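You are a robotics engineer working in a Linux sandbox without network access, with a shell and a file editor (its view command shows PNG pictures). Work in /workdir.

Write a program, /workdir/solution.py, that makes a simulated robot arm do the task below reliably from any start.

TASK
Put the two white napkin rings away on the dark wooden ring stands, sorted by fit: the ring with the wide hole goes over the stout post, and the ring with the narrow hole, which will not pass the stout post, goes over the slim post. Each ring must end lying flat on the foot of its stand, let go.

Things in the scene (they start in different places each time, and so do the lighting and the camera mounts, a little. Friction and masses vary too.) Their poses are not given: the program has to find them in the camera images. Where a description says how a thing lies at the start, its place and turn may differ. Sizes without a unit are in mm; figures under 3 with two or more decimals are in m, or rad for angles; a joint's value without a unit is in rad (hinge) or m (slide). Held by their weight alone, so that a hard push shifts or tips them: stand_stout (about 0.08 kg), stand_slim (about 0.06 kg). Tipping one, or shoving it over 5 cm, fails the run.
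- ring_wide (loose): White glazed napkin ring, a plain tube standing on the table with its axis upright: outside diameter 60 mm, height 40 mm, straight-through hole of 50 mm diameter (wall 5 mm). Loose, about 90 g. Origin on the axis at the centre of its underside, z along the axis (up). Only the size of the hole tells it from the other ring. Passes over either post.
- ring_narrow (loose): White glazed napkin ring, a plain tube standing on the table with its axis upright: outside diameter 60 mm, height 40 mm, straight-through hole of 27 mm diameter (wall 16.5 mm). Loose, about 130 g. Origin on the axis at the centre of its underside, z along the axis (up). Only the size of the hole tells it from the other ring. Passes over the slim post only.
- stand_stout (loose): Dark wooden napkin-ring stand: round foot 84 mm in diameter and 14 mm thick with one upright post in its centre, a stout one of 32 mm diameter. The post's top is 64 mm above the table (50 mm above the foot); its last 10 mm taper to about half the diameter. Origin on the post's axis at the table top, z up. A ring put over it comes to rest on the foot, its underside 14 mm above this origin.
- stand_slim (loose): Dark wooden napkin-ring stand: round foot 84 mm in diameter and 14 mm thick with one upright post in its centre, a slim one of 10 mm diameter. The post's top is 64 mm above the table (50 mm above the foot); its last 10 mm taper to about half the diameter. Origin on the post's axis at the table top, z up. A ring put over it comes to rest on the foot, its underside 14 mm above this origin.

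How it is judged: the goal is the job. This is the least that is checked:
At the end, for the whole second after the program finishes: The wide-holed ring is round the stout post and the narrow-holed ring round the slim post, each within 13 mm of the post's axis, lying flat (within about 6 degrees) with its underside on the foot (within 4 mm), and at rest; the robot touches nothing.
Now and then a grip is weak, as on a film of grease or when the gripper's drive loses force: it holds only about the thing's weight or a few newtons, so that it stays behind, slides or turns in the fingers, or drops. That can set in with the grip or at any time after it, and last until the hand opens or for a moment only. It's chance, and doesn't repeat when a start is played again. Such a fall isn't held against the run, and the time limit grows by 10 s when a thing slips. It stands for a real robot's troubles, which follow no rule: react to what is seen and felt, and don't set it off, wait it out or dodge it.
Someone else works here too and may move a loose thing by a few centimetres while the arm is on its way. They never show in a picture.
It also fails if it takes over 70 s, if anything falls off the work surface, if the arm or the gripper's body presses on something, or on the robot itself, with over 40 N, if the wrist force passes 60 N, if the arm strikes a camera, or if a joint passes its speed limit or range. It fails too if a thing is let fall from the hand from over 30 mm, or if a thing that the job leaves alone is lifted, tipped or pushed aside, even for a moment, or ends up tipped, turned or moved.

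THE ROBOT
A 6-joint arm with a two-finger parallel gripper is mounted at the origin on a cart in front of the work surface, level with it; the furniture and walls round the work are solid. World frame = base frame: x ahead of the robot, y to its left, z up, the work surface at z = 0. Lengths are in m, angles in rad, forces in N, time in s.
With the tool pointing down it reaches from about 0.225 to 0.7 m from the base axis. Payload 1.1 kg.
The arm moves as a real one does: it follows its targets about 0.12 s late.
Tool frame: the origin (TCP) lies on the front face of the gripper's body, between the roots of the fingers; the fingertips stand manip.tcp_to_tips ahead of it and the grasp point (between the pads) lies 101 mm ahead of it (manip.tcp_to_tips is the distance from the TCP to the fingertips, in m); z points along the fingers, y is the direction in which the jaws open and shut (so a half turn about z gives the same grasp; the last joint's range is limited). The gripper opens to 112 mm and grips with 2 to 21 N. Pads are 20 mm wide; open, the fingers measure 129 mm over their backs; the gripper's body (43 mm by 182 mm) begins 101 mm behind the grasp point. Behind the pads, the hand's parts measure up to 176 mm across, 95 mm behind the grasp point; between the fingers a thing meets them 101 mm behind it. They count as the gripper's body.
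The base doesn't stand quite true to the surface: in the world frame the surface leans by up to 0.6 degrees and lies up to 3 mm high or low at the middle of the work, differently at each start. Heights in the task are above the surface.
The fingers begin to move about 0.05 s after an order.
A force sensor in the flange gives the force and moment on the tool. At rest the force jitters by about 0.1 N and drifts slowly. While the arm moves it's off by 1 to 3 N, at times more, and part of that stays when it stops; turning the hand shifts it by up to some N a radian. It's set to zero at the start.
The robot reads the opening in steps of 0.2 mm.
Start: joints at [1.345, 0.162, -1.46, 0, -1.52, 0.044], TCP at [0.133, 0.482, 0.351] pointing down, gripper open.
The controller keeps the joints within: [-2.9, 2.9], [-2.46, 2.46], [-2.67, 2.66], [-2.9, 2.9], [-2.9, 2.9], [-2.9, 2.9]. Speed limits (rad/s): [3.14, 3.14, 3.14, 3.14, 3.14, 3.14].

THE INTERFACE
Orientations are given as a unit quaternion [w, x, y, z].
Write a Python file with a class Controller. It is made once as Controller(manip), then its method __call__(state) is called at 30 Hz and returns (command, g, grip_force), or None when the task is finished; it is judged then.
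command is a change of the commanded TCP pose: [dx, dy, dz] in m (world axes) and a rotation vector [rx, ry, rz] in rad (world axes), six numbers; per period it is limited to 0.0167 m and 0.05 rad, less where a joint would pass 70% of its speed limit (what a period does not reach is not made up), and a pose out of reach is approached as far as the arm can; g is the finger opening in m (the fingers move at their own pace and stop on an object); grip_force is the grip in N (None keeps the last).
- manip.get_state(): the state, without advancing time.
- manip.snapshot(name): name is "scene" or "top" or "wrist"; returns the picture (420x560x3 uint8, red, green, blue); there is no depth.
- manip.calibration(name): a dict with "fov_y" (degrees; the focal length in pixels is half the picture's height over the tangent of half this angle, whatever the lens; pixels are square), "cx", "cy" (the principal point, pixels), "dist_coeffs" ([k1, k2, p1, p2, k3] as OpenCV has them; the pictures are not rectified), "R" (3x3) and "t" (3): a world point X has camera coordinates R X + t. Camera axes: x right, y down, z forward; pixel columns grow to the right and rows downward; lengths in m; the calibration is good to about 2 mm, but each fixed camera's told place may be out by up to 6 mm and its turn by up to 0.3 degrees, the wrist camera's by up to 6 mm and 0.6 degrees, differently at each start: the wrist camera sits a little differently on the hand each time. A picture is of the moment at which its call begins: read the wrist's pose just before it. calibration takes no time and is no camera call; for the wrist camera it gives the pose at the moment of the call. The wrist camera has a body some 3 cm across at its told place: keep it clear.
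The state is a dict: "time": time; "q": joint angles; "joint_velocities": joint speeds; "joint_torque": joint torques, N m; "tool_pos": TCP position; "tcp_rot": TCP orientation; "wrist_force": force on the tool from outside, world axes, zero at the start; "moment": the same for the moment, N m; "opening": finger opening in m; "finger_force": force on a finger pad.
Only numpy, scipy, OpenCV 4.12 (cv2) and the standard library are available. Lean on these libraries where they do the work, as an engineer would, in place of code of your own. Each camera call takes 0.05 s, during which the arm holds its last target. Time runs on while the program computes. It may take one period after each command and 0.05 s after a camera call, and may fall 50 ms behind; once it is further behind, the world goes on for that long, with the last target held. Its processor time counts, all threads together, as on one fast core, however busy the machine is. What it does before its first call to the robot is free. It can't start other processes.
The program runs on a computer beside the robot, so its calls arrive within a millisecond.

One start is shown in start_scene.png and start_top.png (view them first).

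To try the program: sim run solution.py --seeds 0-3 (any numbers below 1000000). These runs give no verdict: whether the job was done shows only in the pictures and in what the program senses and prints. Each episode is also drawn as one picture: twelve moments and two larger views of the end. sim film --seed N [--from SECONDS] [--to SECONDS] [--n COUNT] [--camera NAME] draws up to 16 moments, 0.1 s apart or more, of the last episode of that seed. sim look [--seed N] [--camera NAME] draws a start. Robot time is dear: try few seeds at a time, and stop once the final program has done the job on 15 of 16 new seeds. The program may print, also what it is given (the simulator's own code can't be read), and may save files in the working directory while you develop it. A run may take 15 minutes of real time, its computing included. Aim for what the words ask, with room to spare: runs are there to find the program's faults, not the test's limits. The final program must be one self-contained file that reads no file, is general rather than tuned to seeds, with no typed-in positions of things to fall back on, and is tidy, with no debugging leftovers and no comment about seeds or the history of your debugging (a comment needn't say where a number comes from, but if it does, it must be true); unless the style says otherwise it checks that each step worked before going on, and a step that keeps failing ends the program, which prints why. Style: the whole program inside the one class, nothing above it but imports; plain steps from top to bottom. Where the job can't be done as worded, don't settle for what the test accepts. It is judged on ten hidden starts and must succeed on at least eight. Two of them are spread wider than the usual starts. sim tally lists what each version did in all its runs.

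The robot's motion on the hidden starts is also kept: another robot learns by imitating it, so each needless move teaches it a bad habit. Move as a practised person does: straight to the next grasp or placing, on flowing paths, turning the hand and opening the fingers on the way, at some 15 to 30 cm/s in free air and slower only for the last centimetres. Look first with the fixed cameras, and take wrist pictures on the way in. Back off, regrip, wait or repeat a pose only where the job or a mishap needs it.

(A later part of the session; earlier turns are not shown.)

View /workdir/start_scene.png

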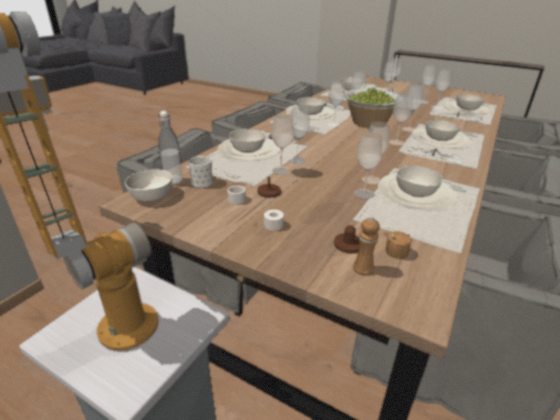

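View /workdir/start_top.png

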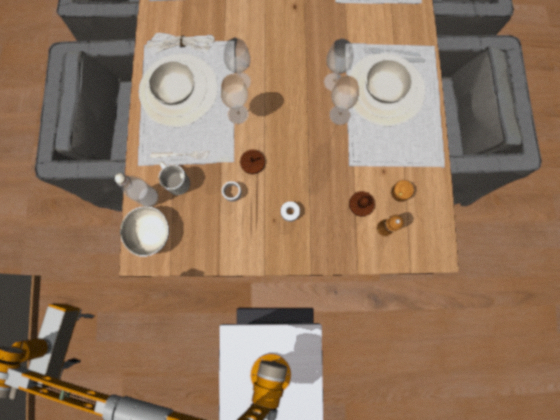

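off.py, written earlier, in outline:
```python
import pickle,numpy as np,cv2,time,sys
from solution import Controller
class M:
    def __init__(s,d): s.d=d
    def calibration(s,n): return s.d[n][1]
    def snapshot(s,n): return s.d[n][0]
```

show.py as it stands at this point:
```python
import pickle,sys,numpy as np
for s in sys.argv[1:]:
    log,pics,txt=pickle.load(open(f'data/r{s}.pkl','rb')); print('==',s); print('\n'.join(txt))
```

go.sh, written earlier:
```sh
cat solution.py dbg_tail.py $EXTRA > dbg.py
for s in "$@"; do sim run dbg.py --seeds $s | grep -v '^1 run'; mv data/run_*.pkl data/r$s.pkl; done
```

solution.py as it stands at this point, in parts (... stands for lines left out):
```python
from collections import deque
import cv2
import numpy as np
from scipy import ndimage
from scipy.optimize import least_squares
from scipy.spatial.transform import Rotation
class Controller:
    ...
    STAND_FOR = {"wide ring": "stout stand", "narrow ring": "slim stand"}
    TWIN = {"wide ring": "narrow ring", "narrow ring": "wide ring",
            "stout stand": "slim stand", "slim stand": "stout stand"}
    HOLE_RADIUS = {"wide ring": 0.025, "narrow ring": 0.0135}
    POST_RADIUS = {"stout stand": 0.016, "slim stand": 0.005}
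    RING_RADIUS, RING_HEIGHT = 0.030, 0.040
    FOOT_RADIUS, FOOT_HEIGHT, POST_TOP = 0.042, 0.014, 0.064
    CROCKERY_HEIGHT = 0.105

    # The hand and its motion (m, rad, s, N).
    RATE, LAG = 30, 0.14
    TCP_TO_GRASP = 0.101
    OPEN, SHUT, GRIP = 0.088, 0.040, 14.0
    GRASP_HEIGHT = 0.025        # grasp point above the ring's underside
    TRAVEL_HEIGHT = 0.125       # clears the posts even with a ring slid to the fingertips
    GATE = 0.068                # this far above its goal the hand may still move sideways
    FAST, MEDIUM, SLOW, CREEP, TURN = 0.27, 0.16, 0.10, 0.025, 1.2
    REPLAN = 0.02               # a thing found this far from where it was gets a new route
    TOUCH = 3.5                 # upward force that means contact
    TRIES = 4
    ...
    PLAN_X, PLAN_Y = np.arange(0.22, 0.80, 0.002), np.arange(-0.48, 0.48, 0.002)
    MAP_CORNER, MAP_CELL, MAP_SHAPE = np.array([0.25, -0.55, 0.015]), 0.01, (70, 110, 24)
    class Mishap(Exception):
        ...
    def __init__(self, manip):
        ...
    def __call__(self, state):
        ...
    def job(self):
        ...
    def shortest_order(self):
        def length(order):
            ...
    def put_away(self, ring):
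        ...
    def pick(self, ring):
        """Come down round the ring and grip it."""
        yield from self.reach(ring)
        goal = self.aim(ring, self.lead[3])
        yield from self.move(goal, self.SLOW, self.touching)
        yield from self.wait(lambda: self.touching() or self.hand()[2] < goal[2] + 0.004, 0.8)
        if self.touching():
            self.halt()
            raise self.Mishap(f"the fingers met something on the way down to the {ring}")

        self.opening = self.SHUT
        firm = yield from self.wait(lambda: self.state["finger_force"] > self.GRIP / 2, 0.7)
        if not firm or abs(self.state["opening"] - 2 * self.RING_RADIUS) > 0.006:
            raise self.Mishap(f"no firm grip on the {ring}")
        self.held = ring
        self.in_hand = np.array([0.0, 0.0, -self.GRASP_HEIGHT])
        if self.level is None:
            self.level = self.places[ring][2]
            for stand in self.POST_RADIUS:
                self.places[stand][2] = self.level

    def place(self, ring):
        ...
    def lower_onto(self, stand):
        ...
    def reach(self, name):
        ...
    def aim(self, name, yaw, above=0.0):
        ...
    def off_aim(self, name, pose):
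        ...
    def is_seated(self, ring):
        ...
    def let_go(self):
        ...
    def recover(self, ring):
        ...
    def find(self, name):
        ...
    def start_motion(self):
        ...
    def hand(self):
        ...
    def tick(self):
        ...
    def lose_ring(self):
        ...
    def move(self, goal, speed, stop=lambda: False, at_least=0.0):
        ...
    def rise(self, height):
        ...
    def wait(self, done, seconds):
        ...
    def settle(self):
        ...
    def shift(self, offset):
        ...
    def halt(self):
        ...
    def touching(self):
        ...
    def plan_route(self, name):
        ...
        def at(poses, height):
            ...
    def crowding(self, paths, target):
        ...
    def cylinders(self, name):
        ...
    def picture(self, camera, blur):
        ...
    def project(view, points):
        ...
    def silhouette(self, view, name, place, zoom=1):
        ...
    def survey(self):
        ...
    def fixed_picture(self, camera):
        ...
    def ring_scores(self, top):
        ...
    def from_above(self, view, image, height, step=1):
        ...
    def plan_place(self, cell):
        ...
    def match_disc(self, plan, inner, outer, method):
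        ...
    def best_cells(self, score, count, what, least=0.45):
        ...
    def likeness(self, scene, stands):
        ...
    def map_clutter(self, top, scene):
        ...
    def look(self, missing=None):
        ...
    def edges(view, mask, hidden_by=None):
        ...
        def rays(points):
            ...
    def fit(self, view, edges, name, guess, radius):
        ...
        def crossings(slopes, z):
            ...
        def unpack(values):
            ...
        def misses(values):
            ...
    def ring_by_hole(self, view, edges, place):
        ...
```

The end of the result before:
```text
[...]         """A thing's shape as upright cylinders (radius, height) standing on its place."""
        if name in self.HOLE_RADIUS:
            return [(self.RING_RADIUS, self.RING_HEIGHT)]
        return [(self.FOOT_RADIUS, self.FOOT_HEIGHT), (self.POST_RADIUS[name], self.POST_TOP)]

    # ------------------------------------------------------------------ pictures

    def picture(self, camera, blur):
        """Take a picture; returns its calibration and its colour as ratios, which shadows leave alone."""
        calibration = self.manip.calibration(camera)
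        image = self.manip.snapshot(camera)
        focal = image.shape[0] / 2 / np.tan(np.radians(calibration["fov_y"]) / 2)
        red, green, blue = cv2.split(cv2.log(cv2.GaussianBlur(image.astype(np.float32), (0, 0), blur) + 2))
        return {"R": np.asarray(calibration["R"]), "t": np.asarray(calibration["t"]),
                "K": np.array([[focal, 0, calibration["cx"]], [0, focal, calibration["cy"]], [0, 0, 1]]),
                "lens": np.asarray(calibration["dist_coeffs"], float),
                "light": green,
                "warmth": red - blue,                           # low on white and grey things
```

```bash
cd /workdir; cat > off3.py <<'E'
from off import *
import solution,inspect,textwrap
src=textwrap.dedent(inspect.getsource(Controller.crowding)); src=src[:src.index("    intrusion")]+"    return (sure-radius).min(axis=(0,1)),up\n"
exec(src,solution.__dict__); clear=solution.crowding
D=pickle.load(open('data/reg.pkl','rb')); rows=[]; turns=[];ex=[]
for sd,d in D.items():
    c=Controller(M(d)); c.state=d['st']; c.start_motion(); c.survey()
    for r in c.shortest_order():
      for n in (r,c.STAND_FOR[r]):
        u,v,o=c.plan_route(n); g=c.aim(n,o[3]); turns.append(abs(o[3]-c.lead[3])); ex.append((o[2]>.13,np.linalg.norm((u+o)/2-v)>.01))
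        P=np.concatenate([np.linspace(u,v,15),np.linspace(v,o,15),np.linspace(o,g,10)])[None]
        m,up=clear(c,P,n); rows.append((round(m.min()*1e3),sd,n,float(up[m.argmin()]),g.round(2)))
        c.lead=g; c.held=r if n==r else None; c.in_hand=np.array([0,0,-.025])
      c.places[r]=c.places[n]+[0,0,.014]
for r in sorted(rows,key=lambda r:r[0])[:12]: print(r)
print(np.percentile(turns,[50,75,90,100]),np.mean(ex,0))
E
python3 off3.py
```

```text
(18, 34, 'stout stand', 0.06, array([0.62, 0.13, 0.04, 0.78]))
(20, 18, 'narrow ring', -0.003, array([0.46, 0.2 , 0.02, 1.3 ]))
(21, 29, 'wide ring', 0.06, array([0.5 , 0.25, 0.02, 1.04]))
(22, 19, 'wide ring', -0.003, array([ 0.46, -0.18,  0.02,  1.56]))
(22, 47, 'stout stand', -0.01, array([0.58, 0.2 , 0.04, 1.04]))
(22, 56, 'wide ring', -0.003, array([0.49, 0.11, 0.02, 1.3 ]))
(22, 70, 'narrow ring', 0.06, array([ 0.41, -0.29,  0.02,  1.3 ]))
(23, 15, 'wide ring', 0.03, array([0.53, 0.25, 0.02, 2.09]))
(23, 26, 'slim stand', -0.01, array([0.63, 0.12, 0.04, 0.25]))
(23, 35, 'wide ring', 0.06, array([ 0.52, -0.31,  0.02,  0.78]))
(23, 46, 'wide ring', -0.003, array([0.47, 0.07, 0.02, 1.56]))
(23, 65, 'narrow ring', -0.003, array([0.48, 0.03, 0.02, 1.3 ]))
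[0.    0.    0.262 1.047] [0.014 0.021]
```

```bash
cd /workdir; sim run solution.py --seeds 1000-1003; sim run solution.py --seeds 1004-1007
```

```text
seed 1000: ran (16.45 s, 0.35 s of it while the program computed)
  peaks (forces smoothed over 0.04 s; joint_speed as a share of its limit): {'wrist_N': 3.92, 'joint_speed': 0.28}; upsets: ['ring_wide was moved 30 mm at 2.1 s']
  printed:
    Both rings lie on their stands.
seed 1001: ran (16.19 s, 0.17 s of it while the program computed)
  peaks (forces smoothed over 0.04 s; joint_speed as a share of its limit): {'wrist_N': 4.24, 'joint_speed': 0.26}; upsets: ['ring_wide was moved 31 mm at 2.3 s']
  printed:
    Both rings lie on their stands.
seed 1002: ran (16.42 s, 0.29 s of it while the program computed)
  peaks (forces smoothed over 0.04 s; joint_speed as a share of its limit): {'wrist_N': 3.79, 'joint_speed': 0.7}
  printed:
    Both rings lie on their stands.
seed 1003: ran (16.46 s, 0.21 s of it while the program computed)
  peaks (forces smoothed over 0.04 s; joint_speed as a share of its limit): {'wrist_N': 3.37, 'joint_speed': 0.29}; upsets: ['ring_wide was moved 34 mm at 1.5 s']
  printed:
    Both rings lie on their stands.
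seed 1000 drawn, picture: /workdir/pics/film_40_1000.png
seed 1001 drawn, picture: /workdir/pics/film_40_1001.png
seed 1002 drawn, picture: /workdir/pics/film_40_1002.png
seed 1003 drawn, picture: /workdir/pics/film_40_1003.png
4 run
seed 1004: ran (15.01 s, 0.42 s of it while the program computed)
  peaks (forces smoothed over 0.04 s; joint_speed as a share of its limit): {'wrist_N': 4.35, 'joint_speed': 0.27}; upsets: ['ring_wide was moved 32 mm at 2.2 s']
  printed:
    Both rings lie on their stands.
seed 1005: ran (18.4 s, 0.1 s of it while the program computed)
  peaks (forces smoothed over 0.04 s; joint_speed as a share of its limit): {'wrist_N': 3.2, 'joint_speed': 0.26}
  printed:
    10.7 s: the narrow ring slipped out of the fingers.
    Both rings lie on their stands.
seed 1006: ran (17.43 s, 0.28 s of it while the program computed)
  peaks (forces smoothed over 0.04 s; joint_speed as a share of its limit): {'wrist_N': 3.88, 'joint_speed': 0.38}; upsets: ['ring_wide was moved 27 mm at 6.1 s']
  printed:
    Both rings lie on their stands.
seed 1007: ran (15.33 s, 0.22 s of it while the program computed)
  peaks (forces smoothed over 0.04 s; joint_speed as a share of its limit): {'wrist_N': 3.55, 'joint_speed': 0.29}; upsets: ['ring_wide was moved 19 mm at 4.9 s']
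  printed:
    Both rings lie on their stands.
seed 1004 drawn, picture: /workdir/pics/film_44_1004.png
seed 1005 drawn, picture: /workdir/pics/film_44_1005.png
seed 1006 drawn, picture: /workdir/pics/film_44_1006.png
seed 1007 drawn, picture: /workdir/pics/film_44_1007.png
4 run
```

```bash
cd /workdir; bash go.sh 1002; python3 show.py 1002 | grep 'route\|halt'; python3 - <<'E'
import pickle,numpy as np
np.set_printoptions(precision=2,suppress=True)
log=pickle.load(open('data/r1002.pkl','rb'))[0]
v=np.array([l[0]['joint_velocities'] for l in log]); i=np.abs(v).max(1).argmax()
for l in log[max(0,i-12):i+14:2]: print(round(l[0]['time'],2),l[0]['q'],l[0]['joint_velocities'],l[0]['tool_pos'],l[1],l[2]*1e3)
E
```

View /workdir/pics/film_40_1002.png

```text
seed 1002: ran (16.35 s, 0.12 s of it while the program computed)
  peaks (forces smoothed over 0.04 s; joint_speed as a share of its limit): {'wrist_N': 3.84, 'joint_speed': 0.28}
  printed:
    Both rings lie on their stands.
seed 1002 drawn, picture: /workdir/pics/film_45_1002.png
0.00 route narrow ring [[0.132, 0.481, 0.25, 1.302], [0.28, 0.277, 0.187, 1.302], [0.428, 0.072, 0.125, 1.302]] cpu 8
4.03 route slim stand [[0.425, 0.075, 0.125, 1.302], [0.539, -0.026, 0.125, 1.302], [0.654, -0.126, 0.125, 1.302]] cpu 7
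7.32 halt [ 651.1 -122.6   35.6 1301.5] F 3.8
7.78 route wide ring [[0.651, -0.123, 0.125, 1.302], [0.519, -0.159, 0.125, 1.302], [0.386, -0.196, 0.125, 1.302]] cpu 4
10.68 route stout stand [[0.384, -0.191, 0.125, 1.302], [0.495, -0.048, 0.125, 1.171], [0.606, 0.096, 0.125, 1.04]] cpu 14
14.10 halt [ 602.5   99.6   35.8 1039.5] F 6.2
7.97 [-0.15  0.68 -1.16 -0.   -1.31 -1.45] [ 0.   -0.16  0.2  -0.   -0.44 -0.  ] [ 0.65 -0.12  0.18] [ 0.64 -0.12  0.11  1.3 ] [ 0.96  0.58 -0.24  0.  ]
8.03 [-0.15  0.66 -1.15 -0.   -1.33 -1.45] [-0.   -0.24  0.14 -0.   -0.31 -0.01] [ 0.65 -0.12  0.19] [ 0.64 -0.13  0.12  1.3 ] [ 0.94  0.63 -0.24  0.  ]
8.1 [-0.15  0.64 -1.15 -0.   -1.35 -1.46] [-0.01 -0.33 -0.03  0.   -0.28 -0.06] [ 0.65 -0.12  0.21] [ 0.62 -0.13  0.12  1.3 ] [ 0.96  0.72 -0.24  0.  ]
8.17 [-0.15  0.62 -1.16 -0.   -1.36 -1.46] [-0.04 -0.48 -0.39  0.03 -0.04 -0.11] [ 0.64 -0.12  0.22] [ 0.61 -0.14  0.13  1.3 ] [ 0.96  0.9  -0.24  0.  ]
8.23 [-0.16  0.58 -1.2   0.   -1.36 -1.47] [-0.16 -0.56 -0.69 -0.01  0.13 -0.15] [ 0.63 -0.12  0.23] [ 0.59 -0.14  0.13  1.3 ] [ 0.96  1.06 -0.24  0.  ]
8.3 [-0.17  0.54 -1.25  0.   -1.34 -1.48] [-0.19 -0.6  -0.84  0.    0.22 -0.18] [ 0.61 -0.13  0.23] [ 0.57 -0.15  0.13  1.3 ] [ 0.96  1.15 -0.21  0.  ]
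8.37 [-0.19  0.5  -1.31  0.   -1.33 -1.49] [-0.21 -0.62 -0.87  0.    0.24 -0.2 ] [ 0.6  -0.13  0.23] [ 0.55 -0.15  0.13  1.3 ] [ 0.96  1.2  -0.08  0.  ]
8.43 [-0.2   0.46 -1.36  0.   -1.31 -1.51] [-0.23 -0.61 -0.86  0.    0.23 -0.21] [ 0.58 -0.14  0.23] [ 0.54 -0.16  0.12  1.3 ] [0.96 1.23 0.09 0.  ]
8.5 [-0.22  0.42 -1.42  0.   -1.3  -1.52] [-0.25 -0.6  -0.83 -0.    0.21 -0.23] [ 0.56 -0.15  0.23] [ 0.52 -0.16  0.12  1.3 ] [0.96 1.26 0.26 0.  ]
8.57 [-0.23  0.38 -1.47  0.   -1.28 -1.54] [-0.27 -0.59 -0.79 -0.    0.19 -0.24] [ 0.54 -0.15  0.23] [ 0.5  -0.17  0.12  1.3 ] [0.96 1.28 0.42 0.  ]
8.63 [-0.25  0.34 -1.53  0.   -1.27 -1.56] [-0.29 -0.58 -0.77 -0.    0.17 -0.25] [ 0.53 -0.16  0.23] [ 0.48 -0.17  0.12  1.3 ] [0.96 1.29 0.58 0.  ]
8.7 [-0.27  0.3  -1.58  0.   -1.26 -1.57] [-0.26 -0.57 -0.73  0.    0.14 -0.25] [ 0.51 -0.16  0.23] [ 0.46 -0.18  0.12  1.3 ] [0.96 1.29 0.73 0.  ]
8.77 [-0.29  0.26 -1.62  0.   -1.25 -1.59] [-0.28 -0.56 -0.7   0.    0.12 -0.3 ] [ 0.49 -0.17  0.23] [ 0.45 -0.18  0.12  1.3 ] [0.96 1.3  0.87 0.  ]
```

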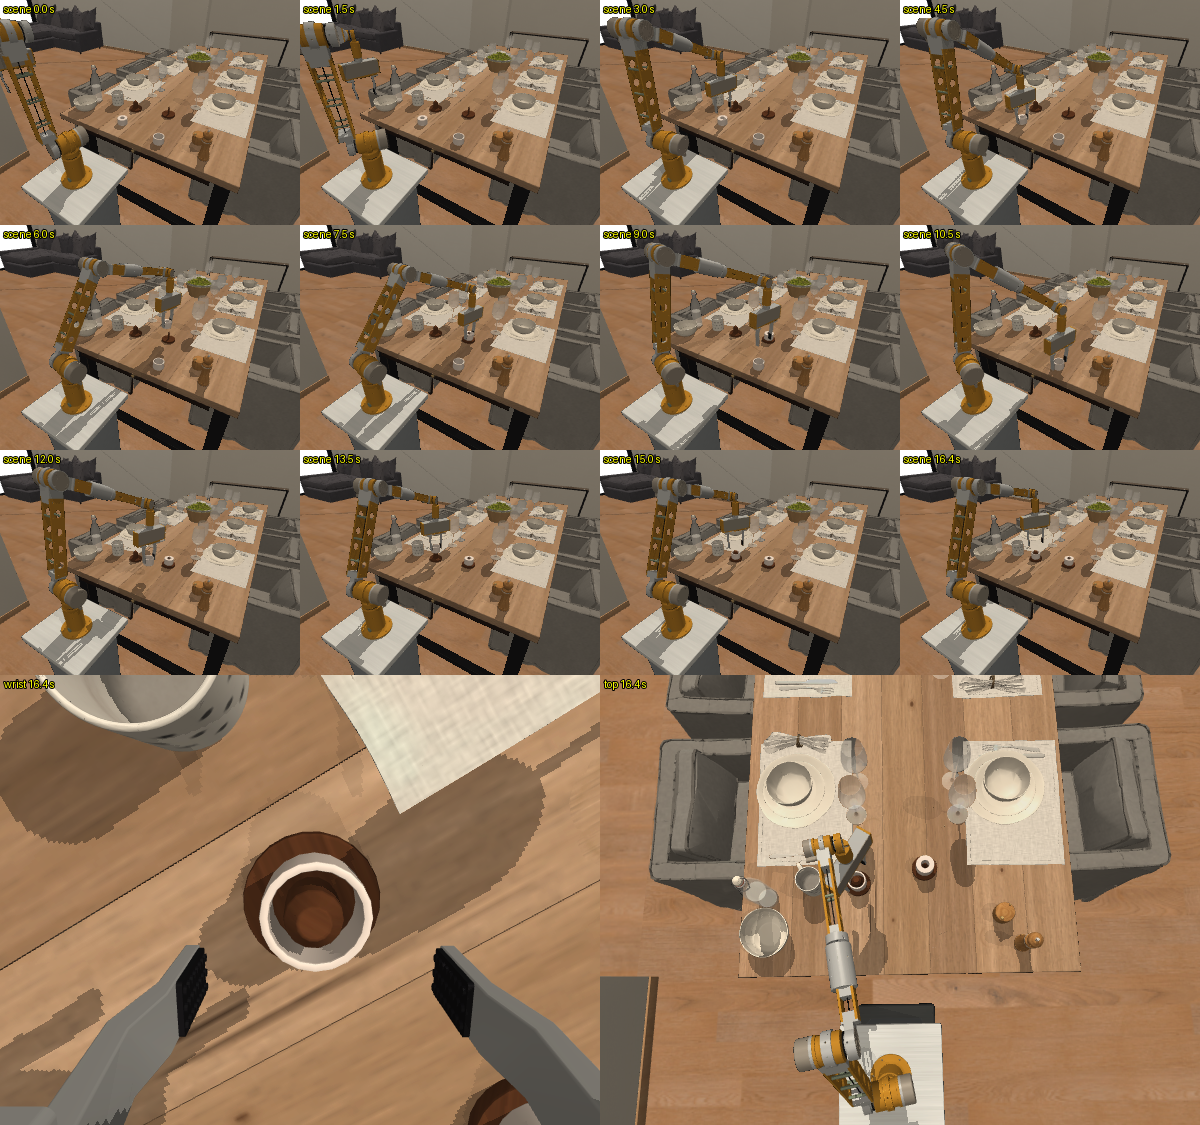

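```bash
cd /workdir; python3 - <<'E'
import pickle,numpy as np,glob
from scipy.signal import medfilt
np.set_printoptions(precision=2,suppress=True,linewidth=200)
for f in sorted(glob.glob('data/r[0-9]*.pkl')):
    log=pickle.load(open(f,'rb'))[0]
    v=np.array([l[0]['joint_velocities'] for l in log]); r=np.abs(v-medfilt(v,(5,1)))
    i,j=np.unravel_index(np.abs(v).argmax(),v.shape); a,b=np.unravel_index(r.argmax(),v.shape)
    print(f[5:-4],'max %.2f j%d t%.1f'%(abs(v[i,j])/3.14,j+1,log[i][0]['time']),'| spike %.2f j%d t%.2f open %.4f ff %.1f z %.3f'%(r[a,b]/3.14,b+1,log[a][0]['time'],log[a][0]['opening'],log[a][0]['finger_force'],log[a][0]['tool_pos'][2]-.101), v[a-2:a+3,b])
E
sim tally | tail -12
```

```text
r0 max 0.24 j3 t5.2 | spike 0.12 j6 t8.87 open 0.0880 ff 0.0 z 0.125 [-0.46 -0.28 -0.07 -0.44 -0.54]
r1 max 0.35 j3 t9.0 | spike 0.30 j6 t24.21 open 0.0586 ff 13.1 z 0.018 [ 0.   -0.   -0.95  0.14 -0.08]
r1002 max 0.28 j3 t8.4 | spike 0.07 j5 t14.68 open 0.0880 ff 0.0 z 0.066 [-0.36 -0.23 -0.15 -0.36 -0.48]
r11 max 0.21 j1 t1.8 | spike 0.09 j5 t8.71 open 0.0880 ff 0.0 z 0.128 [ 0.1   0.13 -0.16  0.2   0.35]
r13 max 0.34 j3 t14.0 | spike 0.18 j4 t4.71 open 0.0491 ff 0.0 z 0.125 [ 0.01  0.03 -0.57 -0.04  0.29]
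r14 max 0.23 j3 t10.8 | spike 0.12 j6 t11.11 open 0.0880 ff 0.0 z 0.126 [-0.64 -0.47 -0.22 -0.61 -0.6 ]
r15 max 0.37 j6 t1.3 | spike 0.12 j6 t2.12 open 0.0880 ff 0.0 z 0.140 [-1.04 -0.64 -0.45 -0.92 -0.82]
r2 max 0.27 j3 t13.7 | spike 0.09 j6 t2.48 open 0.0880 ff 0.0 z 0.137 [-0.39 -0.24  0.06 -0.2  -0.34]
r20 max 0.29 j6 t11.2 | spike 0.09 j5 t7.79 open 0.0880 ff 0.0 z 0.065 [-0.39 -0.19 -0.12 -0.39 -0.46]
r23 max 0.28 j3 t9.8 | spike 0.09 j5 t14.93 open 0.0880 ff 0.0 z 0.065 [-0.45 -0.24 -0.14 -0.43 -0.49]
r25 max 0.24 j3 t5.0 | spike 0.11 j5 t16.85 open 0.0590 ff 13.9 z 0.125 [-0.24 -0.21  0.14 -0.17 -0.31]
r29 max 0.43 j6 t8.5 | spike 0.17 j6 t8.62 open 0.0880 ff 0.0 z 0.125 [-1.36 -1.36 -0.66 -1.18 -0.99]
r3 max 0.32 j3 t17.2 | spike 0.14 j4 t5.12 open 0.0496 ff 0.0 z 0.126 [ 0.01  0.01 -0.43 -0.04  0.45]
r34 max 0.43 j6 t5.4 | spike 0.10 j6 t5.51 open 0.0586 ff 14.0 z 0.124 [1.34 1.35 0.73 0.77 1.06]
r4 max 0.22 j6 t4.2 | spike 0.22 j6 t4.18 open 0.0583 ff 5.2 z 0.020 [ 0.    0.29 -0.69 -0.28  0.1 ]
r41 max 0.28 j6 t1.6 | spike 0.10 j4 t9.07 open 0.0880 ff 0.0 z 0.126 [-0.   -0.28  0.38  0.1   0.07]
r47 max 0.24 j3 t4.4 | spike 0.07 j6 t1.76 open 0.0880 ff 0.0 z 0.142 [-0.51 -0.26 -0.15 -0.38 -0.38]
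r5 max 0.25 j1 t18.8 | spike 0.13 j6 t2.50 open 0.0880 ff 0.0 z 0.137 [-0.51 -0.49 -0.05 -0.25 -0.47]
r6 max 0.23 j1 t22.2 | spike 0.12 j6 t2.63 open 0.0880 ff 0.0 z 0.135 [-0.52 -0.49 -0.07 -0.26 -0.46]
r7 max 0.26 j3 t8.3 | spike 0.12 j6 t2.07 open 0.0880 ff 0.0 z 0.139 [-0.48 -0.46 -0.08 -0.25 -0.46]
r8 max 0.19 j1 t1.6 | spike 0.10 j4 t2.03 open 0.0880 ff 0.0 z 0.138 [ 0.   -0.1   0.31  0.03 -0.01]
version 8, dbg.py: 1 runs, on seeds 3; peak wrist force 4 N, highest fall 65 mm, largest shift of a thing to be left alone 0 mm
version 9, dbg.py: 4 runs, on seeds 11,13,34,47; peak wrist force 5 N, highest fall 54 mm, largest shift of a thing to be left alone 0 mm
version 10, dbg.py: 1 runs, on seeds 47; peak wrist force 4 N, highest fall 0 mm, largest shift of a thing to be left alone 0 mm
version 11, dbg.py: 1 runs, on seeds 4; peak wrist force 4 N, highest fall 0 mm, largest shift of a thing to be left alone 0 mm
version 12, dbg.py: 1 runs, on seeds 5; peak wrist force 14 N, highest fall 60 mm, largest shift of a thing to be left alone 0 mm
version 13, dbg.py: 1 runs, on seeds 6; peak wrist force 2 N, highest fall 83 mm, largest shift of a thing to be left alone 0 mm
version 14, dbg.py: 1 runs, on seeds 7; peak wrist force 56 N, highest fall 46 mm, largest shift of a thing to be left alone 0 mm
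version 15, dbg.py: 1 runs, on seeds 8; peak wrist force 5 N, highest fall 28 mm, largest shift of a thing to be left alone 0 mm
version 16, dbg.py: 1 runs, on seeds 7; peak wrist force 3 N, highest fall 46 mm, largest shift of a thing to be left alone 0 mm
version 17, dbg.py: 1 runs, on seeds 7; peak wrist force 3 N, highest fall 46 mm, largest shift of a thing to be left alone 0 mm
version 18, solution.py as it stands: 8 runs, on seeds 1000-1007; peak wrist force 4 N, highest fall 0 mm, largest shift of a thing to be left alone 0 mm
version 19, dbg.py: 1 runs, on seeds 1002; peak wrist force 4 N, highest fall 0 mm, largest shift of a thing to be left alone 0 mm
```

```bash
cd /workdir; sed -i 's/0.088, 0.040, 14.0/0.088, 0.040, 9.0/; s|> self.GRIP / 2, 0.7)|> 0.7 * self.GRIP, 0.7)|' solution.py; grep -n "GRIP" solution.py; for r in 2000-2003 2004-2007; do sim run solution.py --seeds $r; done
```

```text
32:    OPEN, SHUT, GRIP = 0.088, 0.040, 9.0
110:        firm = yield from self.wait(lambda: self.state["finger_force"] > 0.7 * self.GRIP, 0.7)
253:        yield np.array([*step[:3], 0, 0, step[3]]), self.opening, self.GRIP
seed 2000: ran (15.95 s, 0.27 s of it while the program computed)
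  peaks (forces smoothed over 0.04 s; joint_speed as a share of its limit): {'wrist_N': 4.33, 'joint_speed': 0.2}; upsets: ['ring_wide was moved 18 mm at 5.2 s']
  printed:
    Both rings lie on their stands.
seed 2001: ran (17.17 s, 0.25 s of it while the program computed)
  peaks (forces smoothed over 0.04 s; joint_speed as a share of its limit): {'wrist_N': 3.65, 'joint_speed': 0.5}
  printed:
    Both rings lie on their stands.
seed 2002: ran (15.52 s, 0.28 s of it while the program computed)
  peaks (forces smoothed over 0.04 s; joint_speed as a share of its limit): {'wrist_N': 5.29, 'joint_speed': 0.18}
  printed:
    Both rings lie on their stands.
seed 2003: ran (22.24 s, 0.28 s of it while the program computed)
  peaks (forces smoothed over 0.04 s; joint_speed as a share of its limit): {'wrist_N': 4.0, 'joint_speed': 0.19}
  printed:
    4.5 s: the narrow ring slipped out of the fingers.
    7.7 s: the narrow ring slipped out of the fingers.
    Both rings lie on their stands.
seed 2000 drawn, picture: /workdir/pics/film_49_2000.png
seed 2001 drawn, picture: /workdir/pics/film_49_2001.png
seed 2002 drawn, picture: /workdir/pics/film_49_2002.png
seed 2003 drawn, picture: /workdir/pics/film_49_2003.png
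4 run
seed 2004: ran (16.47 s, 0.22 s of it while the program computed)
  peaks (forces smoothed over 0.04 s; joint_speed as a share of its limit): {'wrist_N': 3.64, 'joint_speed': 0.24}; upsets: ['ring_wide was moved 35 mm at 5.6 s']
  printed:
    Both rings lie on their stands.
seed 2005: ran (15.82 s, 0.23 s of it while the program computed)
  peaks (forces smoothed over 0.04 s; joint_speed as a share of its limit): {'wrist_N': 2.86, 'joint_speed': 0.34}; upsets: ['ring_wide was moved 27 mm at 2.3 s']
  printed:
    Both rings lie on their stands.
seed 2006: ran (15.31 s, 0.31 s of it while the program computed)
  peaks (forces smoothed over 0.04 s; joint_speed as a share of its limit): {'wrist_N': 5.63, 'joint_speed': 0.27}; upsets: ['ring_wide was moved 24 mm at 1.8 s']
  printed:
    Both rings lie on their stands.
seed 2007: ran (16.25 s, 0.13 s of it while the program computed)
  peaks (forces smoothed over 0.04 s; joint_speed as a share of its limit): {'wrist_N': 3.84, 'joint_speed': 0.21}; upsets: ['ring_wide was moved 34 mm at 3.1 s']
  printed:
    Both rings lie on their stands.
seed 2004 drawn, picture: /workdir/pics/film_53_2004.png
seed 2005 drawn, picture: /workdir/pics/film_53_2005.png
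seed 2006 drawn, picture: /workdir/pics/film_53_2006.png
seed 2007 drawn, picture: /workdir/pics/film_53_2007.png
4 run
```

```bash
cd /workdir; bash go.sh 2003 | grep -v drawn; python3 show.py 2003 | grep 'in_hand \['
```

View /workdir/pics/film_49_2003.png

```text
seed 2003: ran (15.62 s, 0.09 s of it while the program computed)
  peaks (forces smoothed over 0.04 s; joint_speed as a share of its limit): {'wrist_N': 5.98, 'joint_speed': 0.34}
  printed:
    Both rings lie on their stands.
5.21 look 5 hand [ 589.9   76.3  125.2 1039.8] in_hand [ -0.7   1.5 -23.2] cpu 31
5.53 look 6 hand [ 605.7   31.8  122.9 1047.1] in_hand [  0.5   1.6 -25.1] cpu 27
5.88 look 7 hand [ 618.1   15.5   97.2 1037.5] in_hand [  0.6   1.6 -25. ] cpu 26
11.79 look 12 hand [ 483.5 -244.9  124.5 -272.8] in_hand [  0.1   1.7 -22.6] cpu 25
12.11 look 13 hand [ 484.9 -197.   122.2 -269.6] in_hand [  0.3   1.7 -22.3] cpu 30
12.39 look 14 hand [ 486.  -188.3  102.  -267.1] in_hand [  0.3   1.7 -22.2] cpu 30
```

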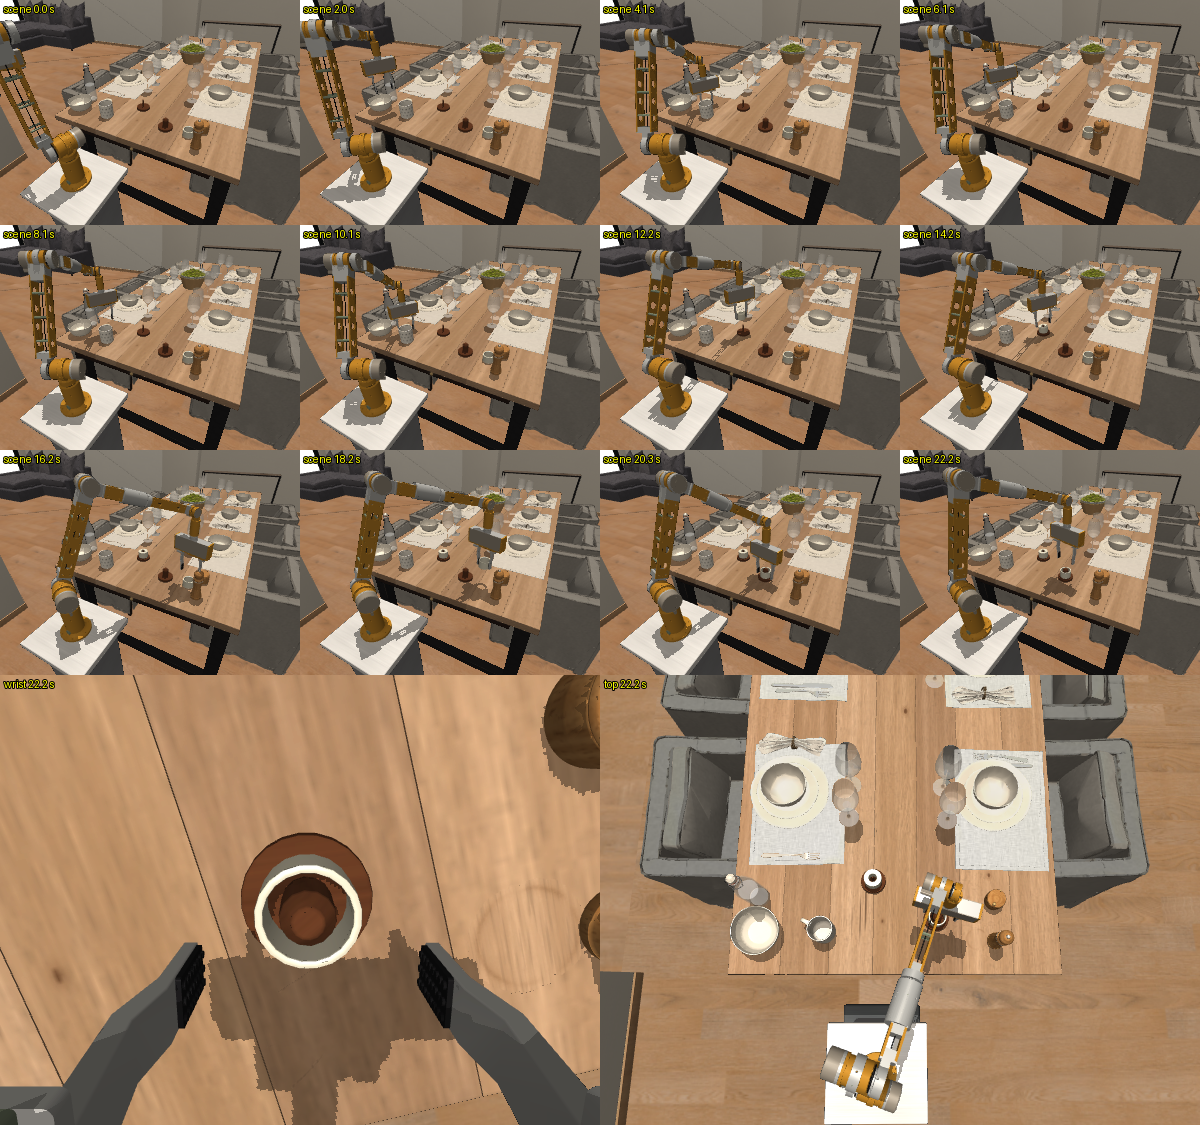

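```bash
cd /workdir; for r in 2008-2011 2012-2015; do sim run solution.py --seeds $r | grep -v drawn; done; sim tally | grep 'as it stands'; python3 - <<'E'
import cv2,glob,numpy as np
T=[]
for s in range(2000,2016):
    f=sorted(glob.glob(f'pics/film_*_{s}.png'),key=lambda x:int(x.split('_')[1]))[0]; im=cv2.imread(f)
    t=np.hstack([cv2.resize(im[790:1010,200:420],(220,220)),cv2.resize(im[825:985,760:1030],(371,220),interpolation=cv2.INTER_CUBIC)]); cv2.putText(t,str(s),(3,16),0,.6,(0,255,255),2); T.append(t)
T+=[T[0]*0]*2
cv2.imwrite('m.png',np.vstack([np.hstack(T[i:i+3]) for i in range(0,18,3)]))
E
```

View /workdir/m.png

```text
seed 2008: ran (16.11 s, 0.41 s of it while the program computed)
  peaks (forces smoothed over 0.04 s; joint_speed as a share of its limit): {'wrist_N': 2.38, 'joint_speed': 0.31}
  printed:
    Both rings lie on their stands.
seed 2009: ran (16.71 s, 0.33 s of it while the program computed)
  peaks (forces smoothed over 0.04 s; joint_speed as a share of its limit): {'wrist_N': 3.81, 'joint_speed': 0.35}; upsets: ['ring_wide was moved 31 mm at 1.8 s']
  printed:
    Both rings lie on their stands.
seed 2010: ran (14.84 s, 0.34 s of it while the program computed)
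  peaks (forces smoothed over 0.04 s; joint_speed as a share of its limit): {'wrist_N': 4.23, 'joint_speed': 0.29}
  printed:
    Both rings lie on their stands.
seed 2011: ran (15.57 s, 0.42 s of it while the program computed)
  peaks (forces smoothed over 0.04 s; joint_speed as a share of its limit): {'wrist_N': 3.08, 'joint_speed': 0.22}; upsets: ['ring_wide was moved 30 mm at 8.2 s']
  printed:
    Both rings lie on their stands.
4 run
seed 2012: ran (15.56 s, 0.16 s of it while the program computed)
  peaks (forces smoothed over 0.04 s; joint_speed as a share of its limit): {'wrist_N': 4.99, 'joint_speed': 0.31}
  printed:
    Both rings lie on their stands.
seed 2013: ran (16.95 s, 0.13 s of it while the program computed)
  peaks (forces smoothed over 0.04 s; joint_speed as a share of its limit): {'wrist_N': 4.3, 'joint_speed': 0.26}; upsets: ['ring_wide was moved 24 mm at 5.2 s']
  printed:
    Both rings lie on their stands.
seed 2014: ran (15.79 s, 0.21 s of it while the program computed)
  peaks (forces smoothed over 0.04 s; joint_speed as a share of its limit): {'wrist_N': 3.68, 'joint_speed': 0.28}; upsets: ['ring_wide was moved 28 mm at 1.8 s']
  printed:
    Both rings lie on their stands.
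seed 2015: ran (16.75 s, 0.17 s of it while the program computed)
  peaks (forces smoothed over 0.04 s; joint_speed as a share of its limit): {'wrist_N': 5.07, 'joint_speed': 0.31}; upsets: ['ring_wide was moved 31 mm at 5.5 s']
  printed:
    Both rings lie on their stands.
4 run
version 20, solution.py as it stands: 16 runs, on seeds 2000-2015; peak wrist force 6 N, highest fall 0 mm, largest shift of a thing to be left alone 0 mm
```

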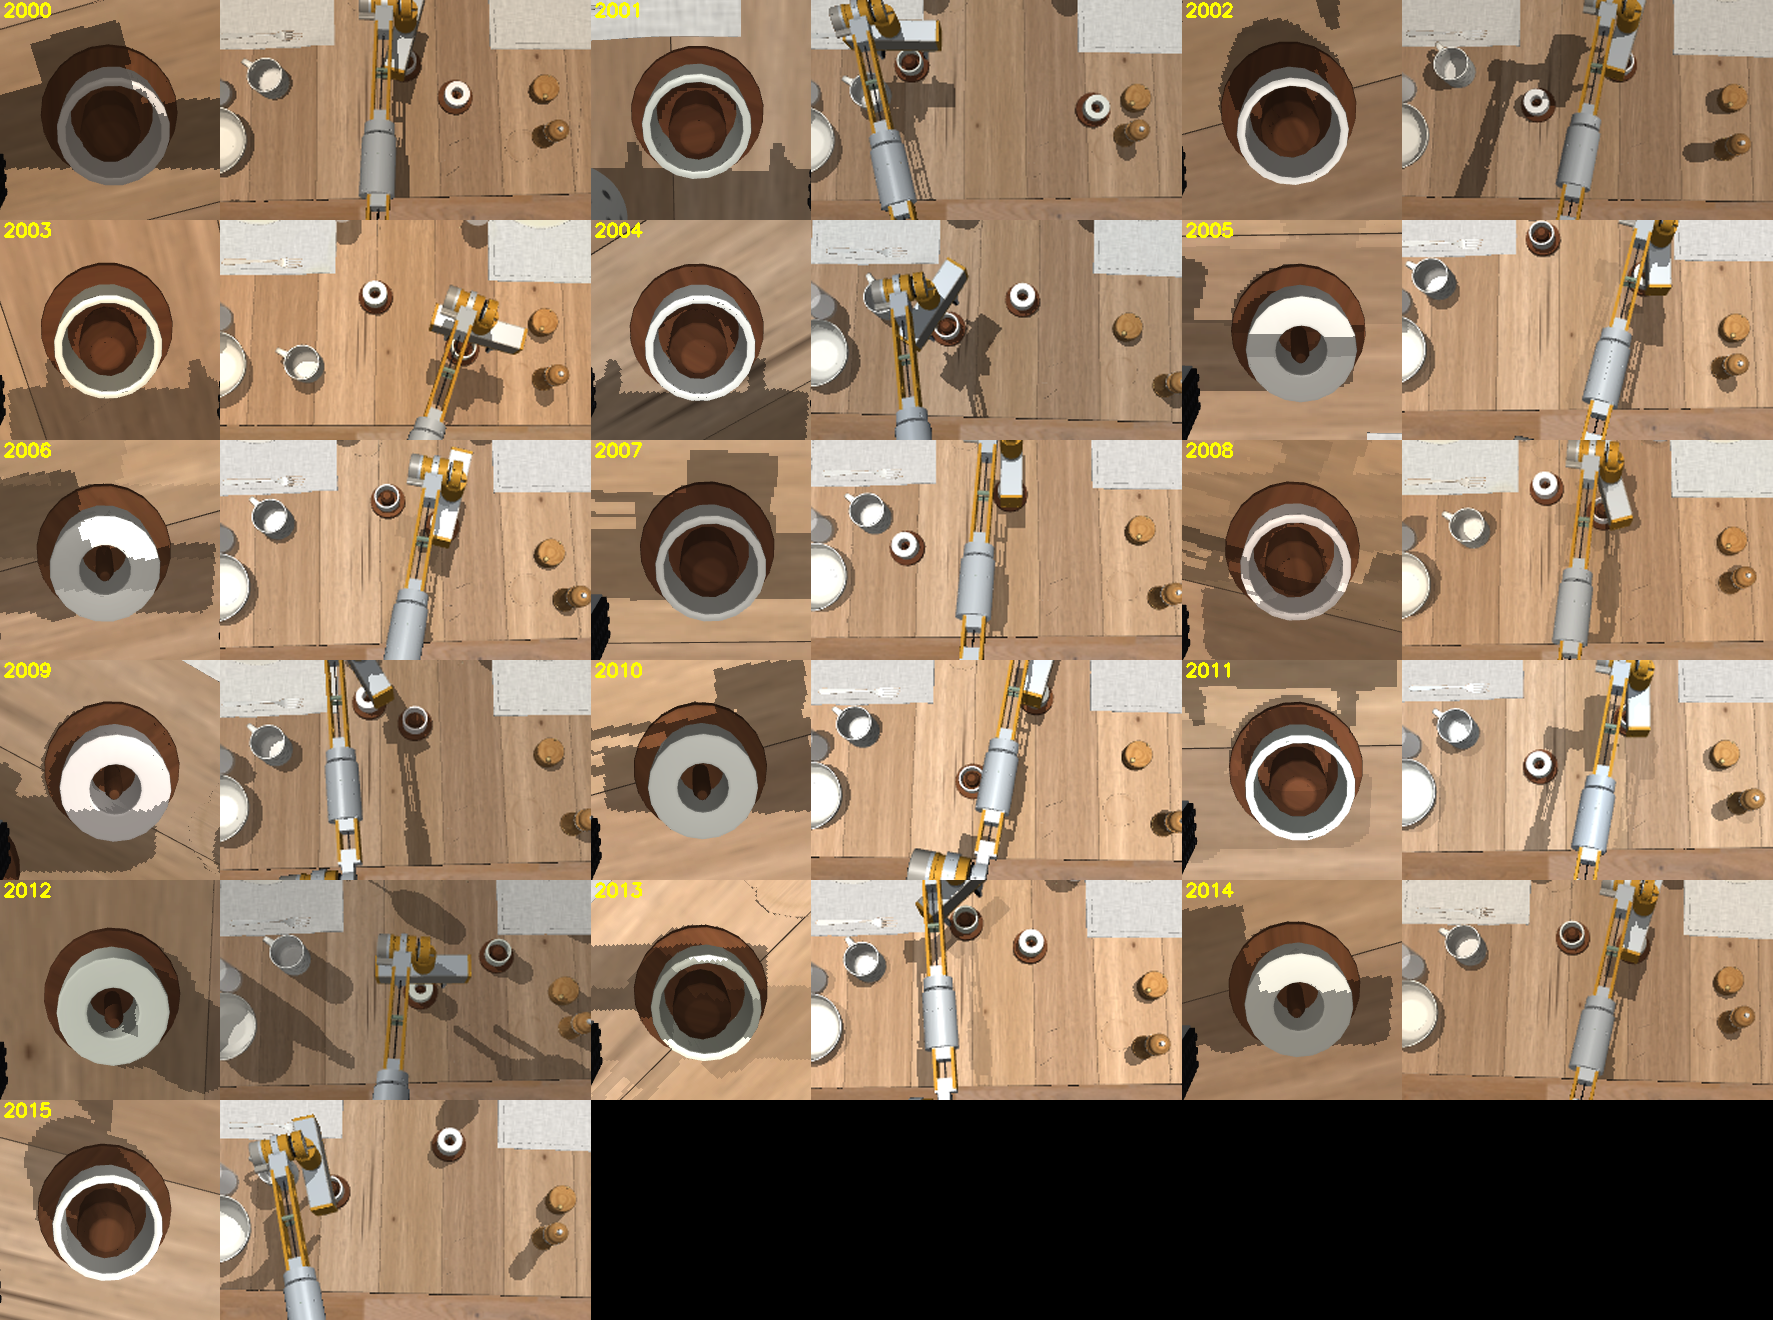

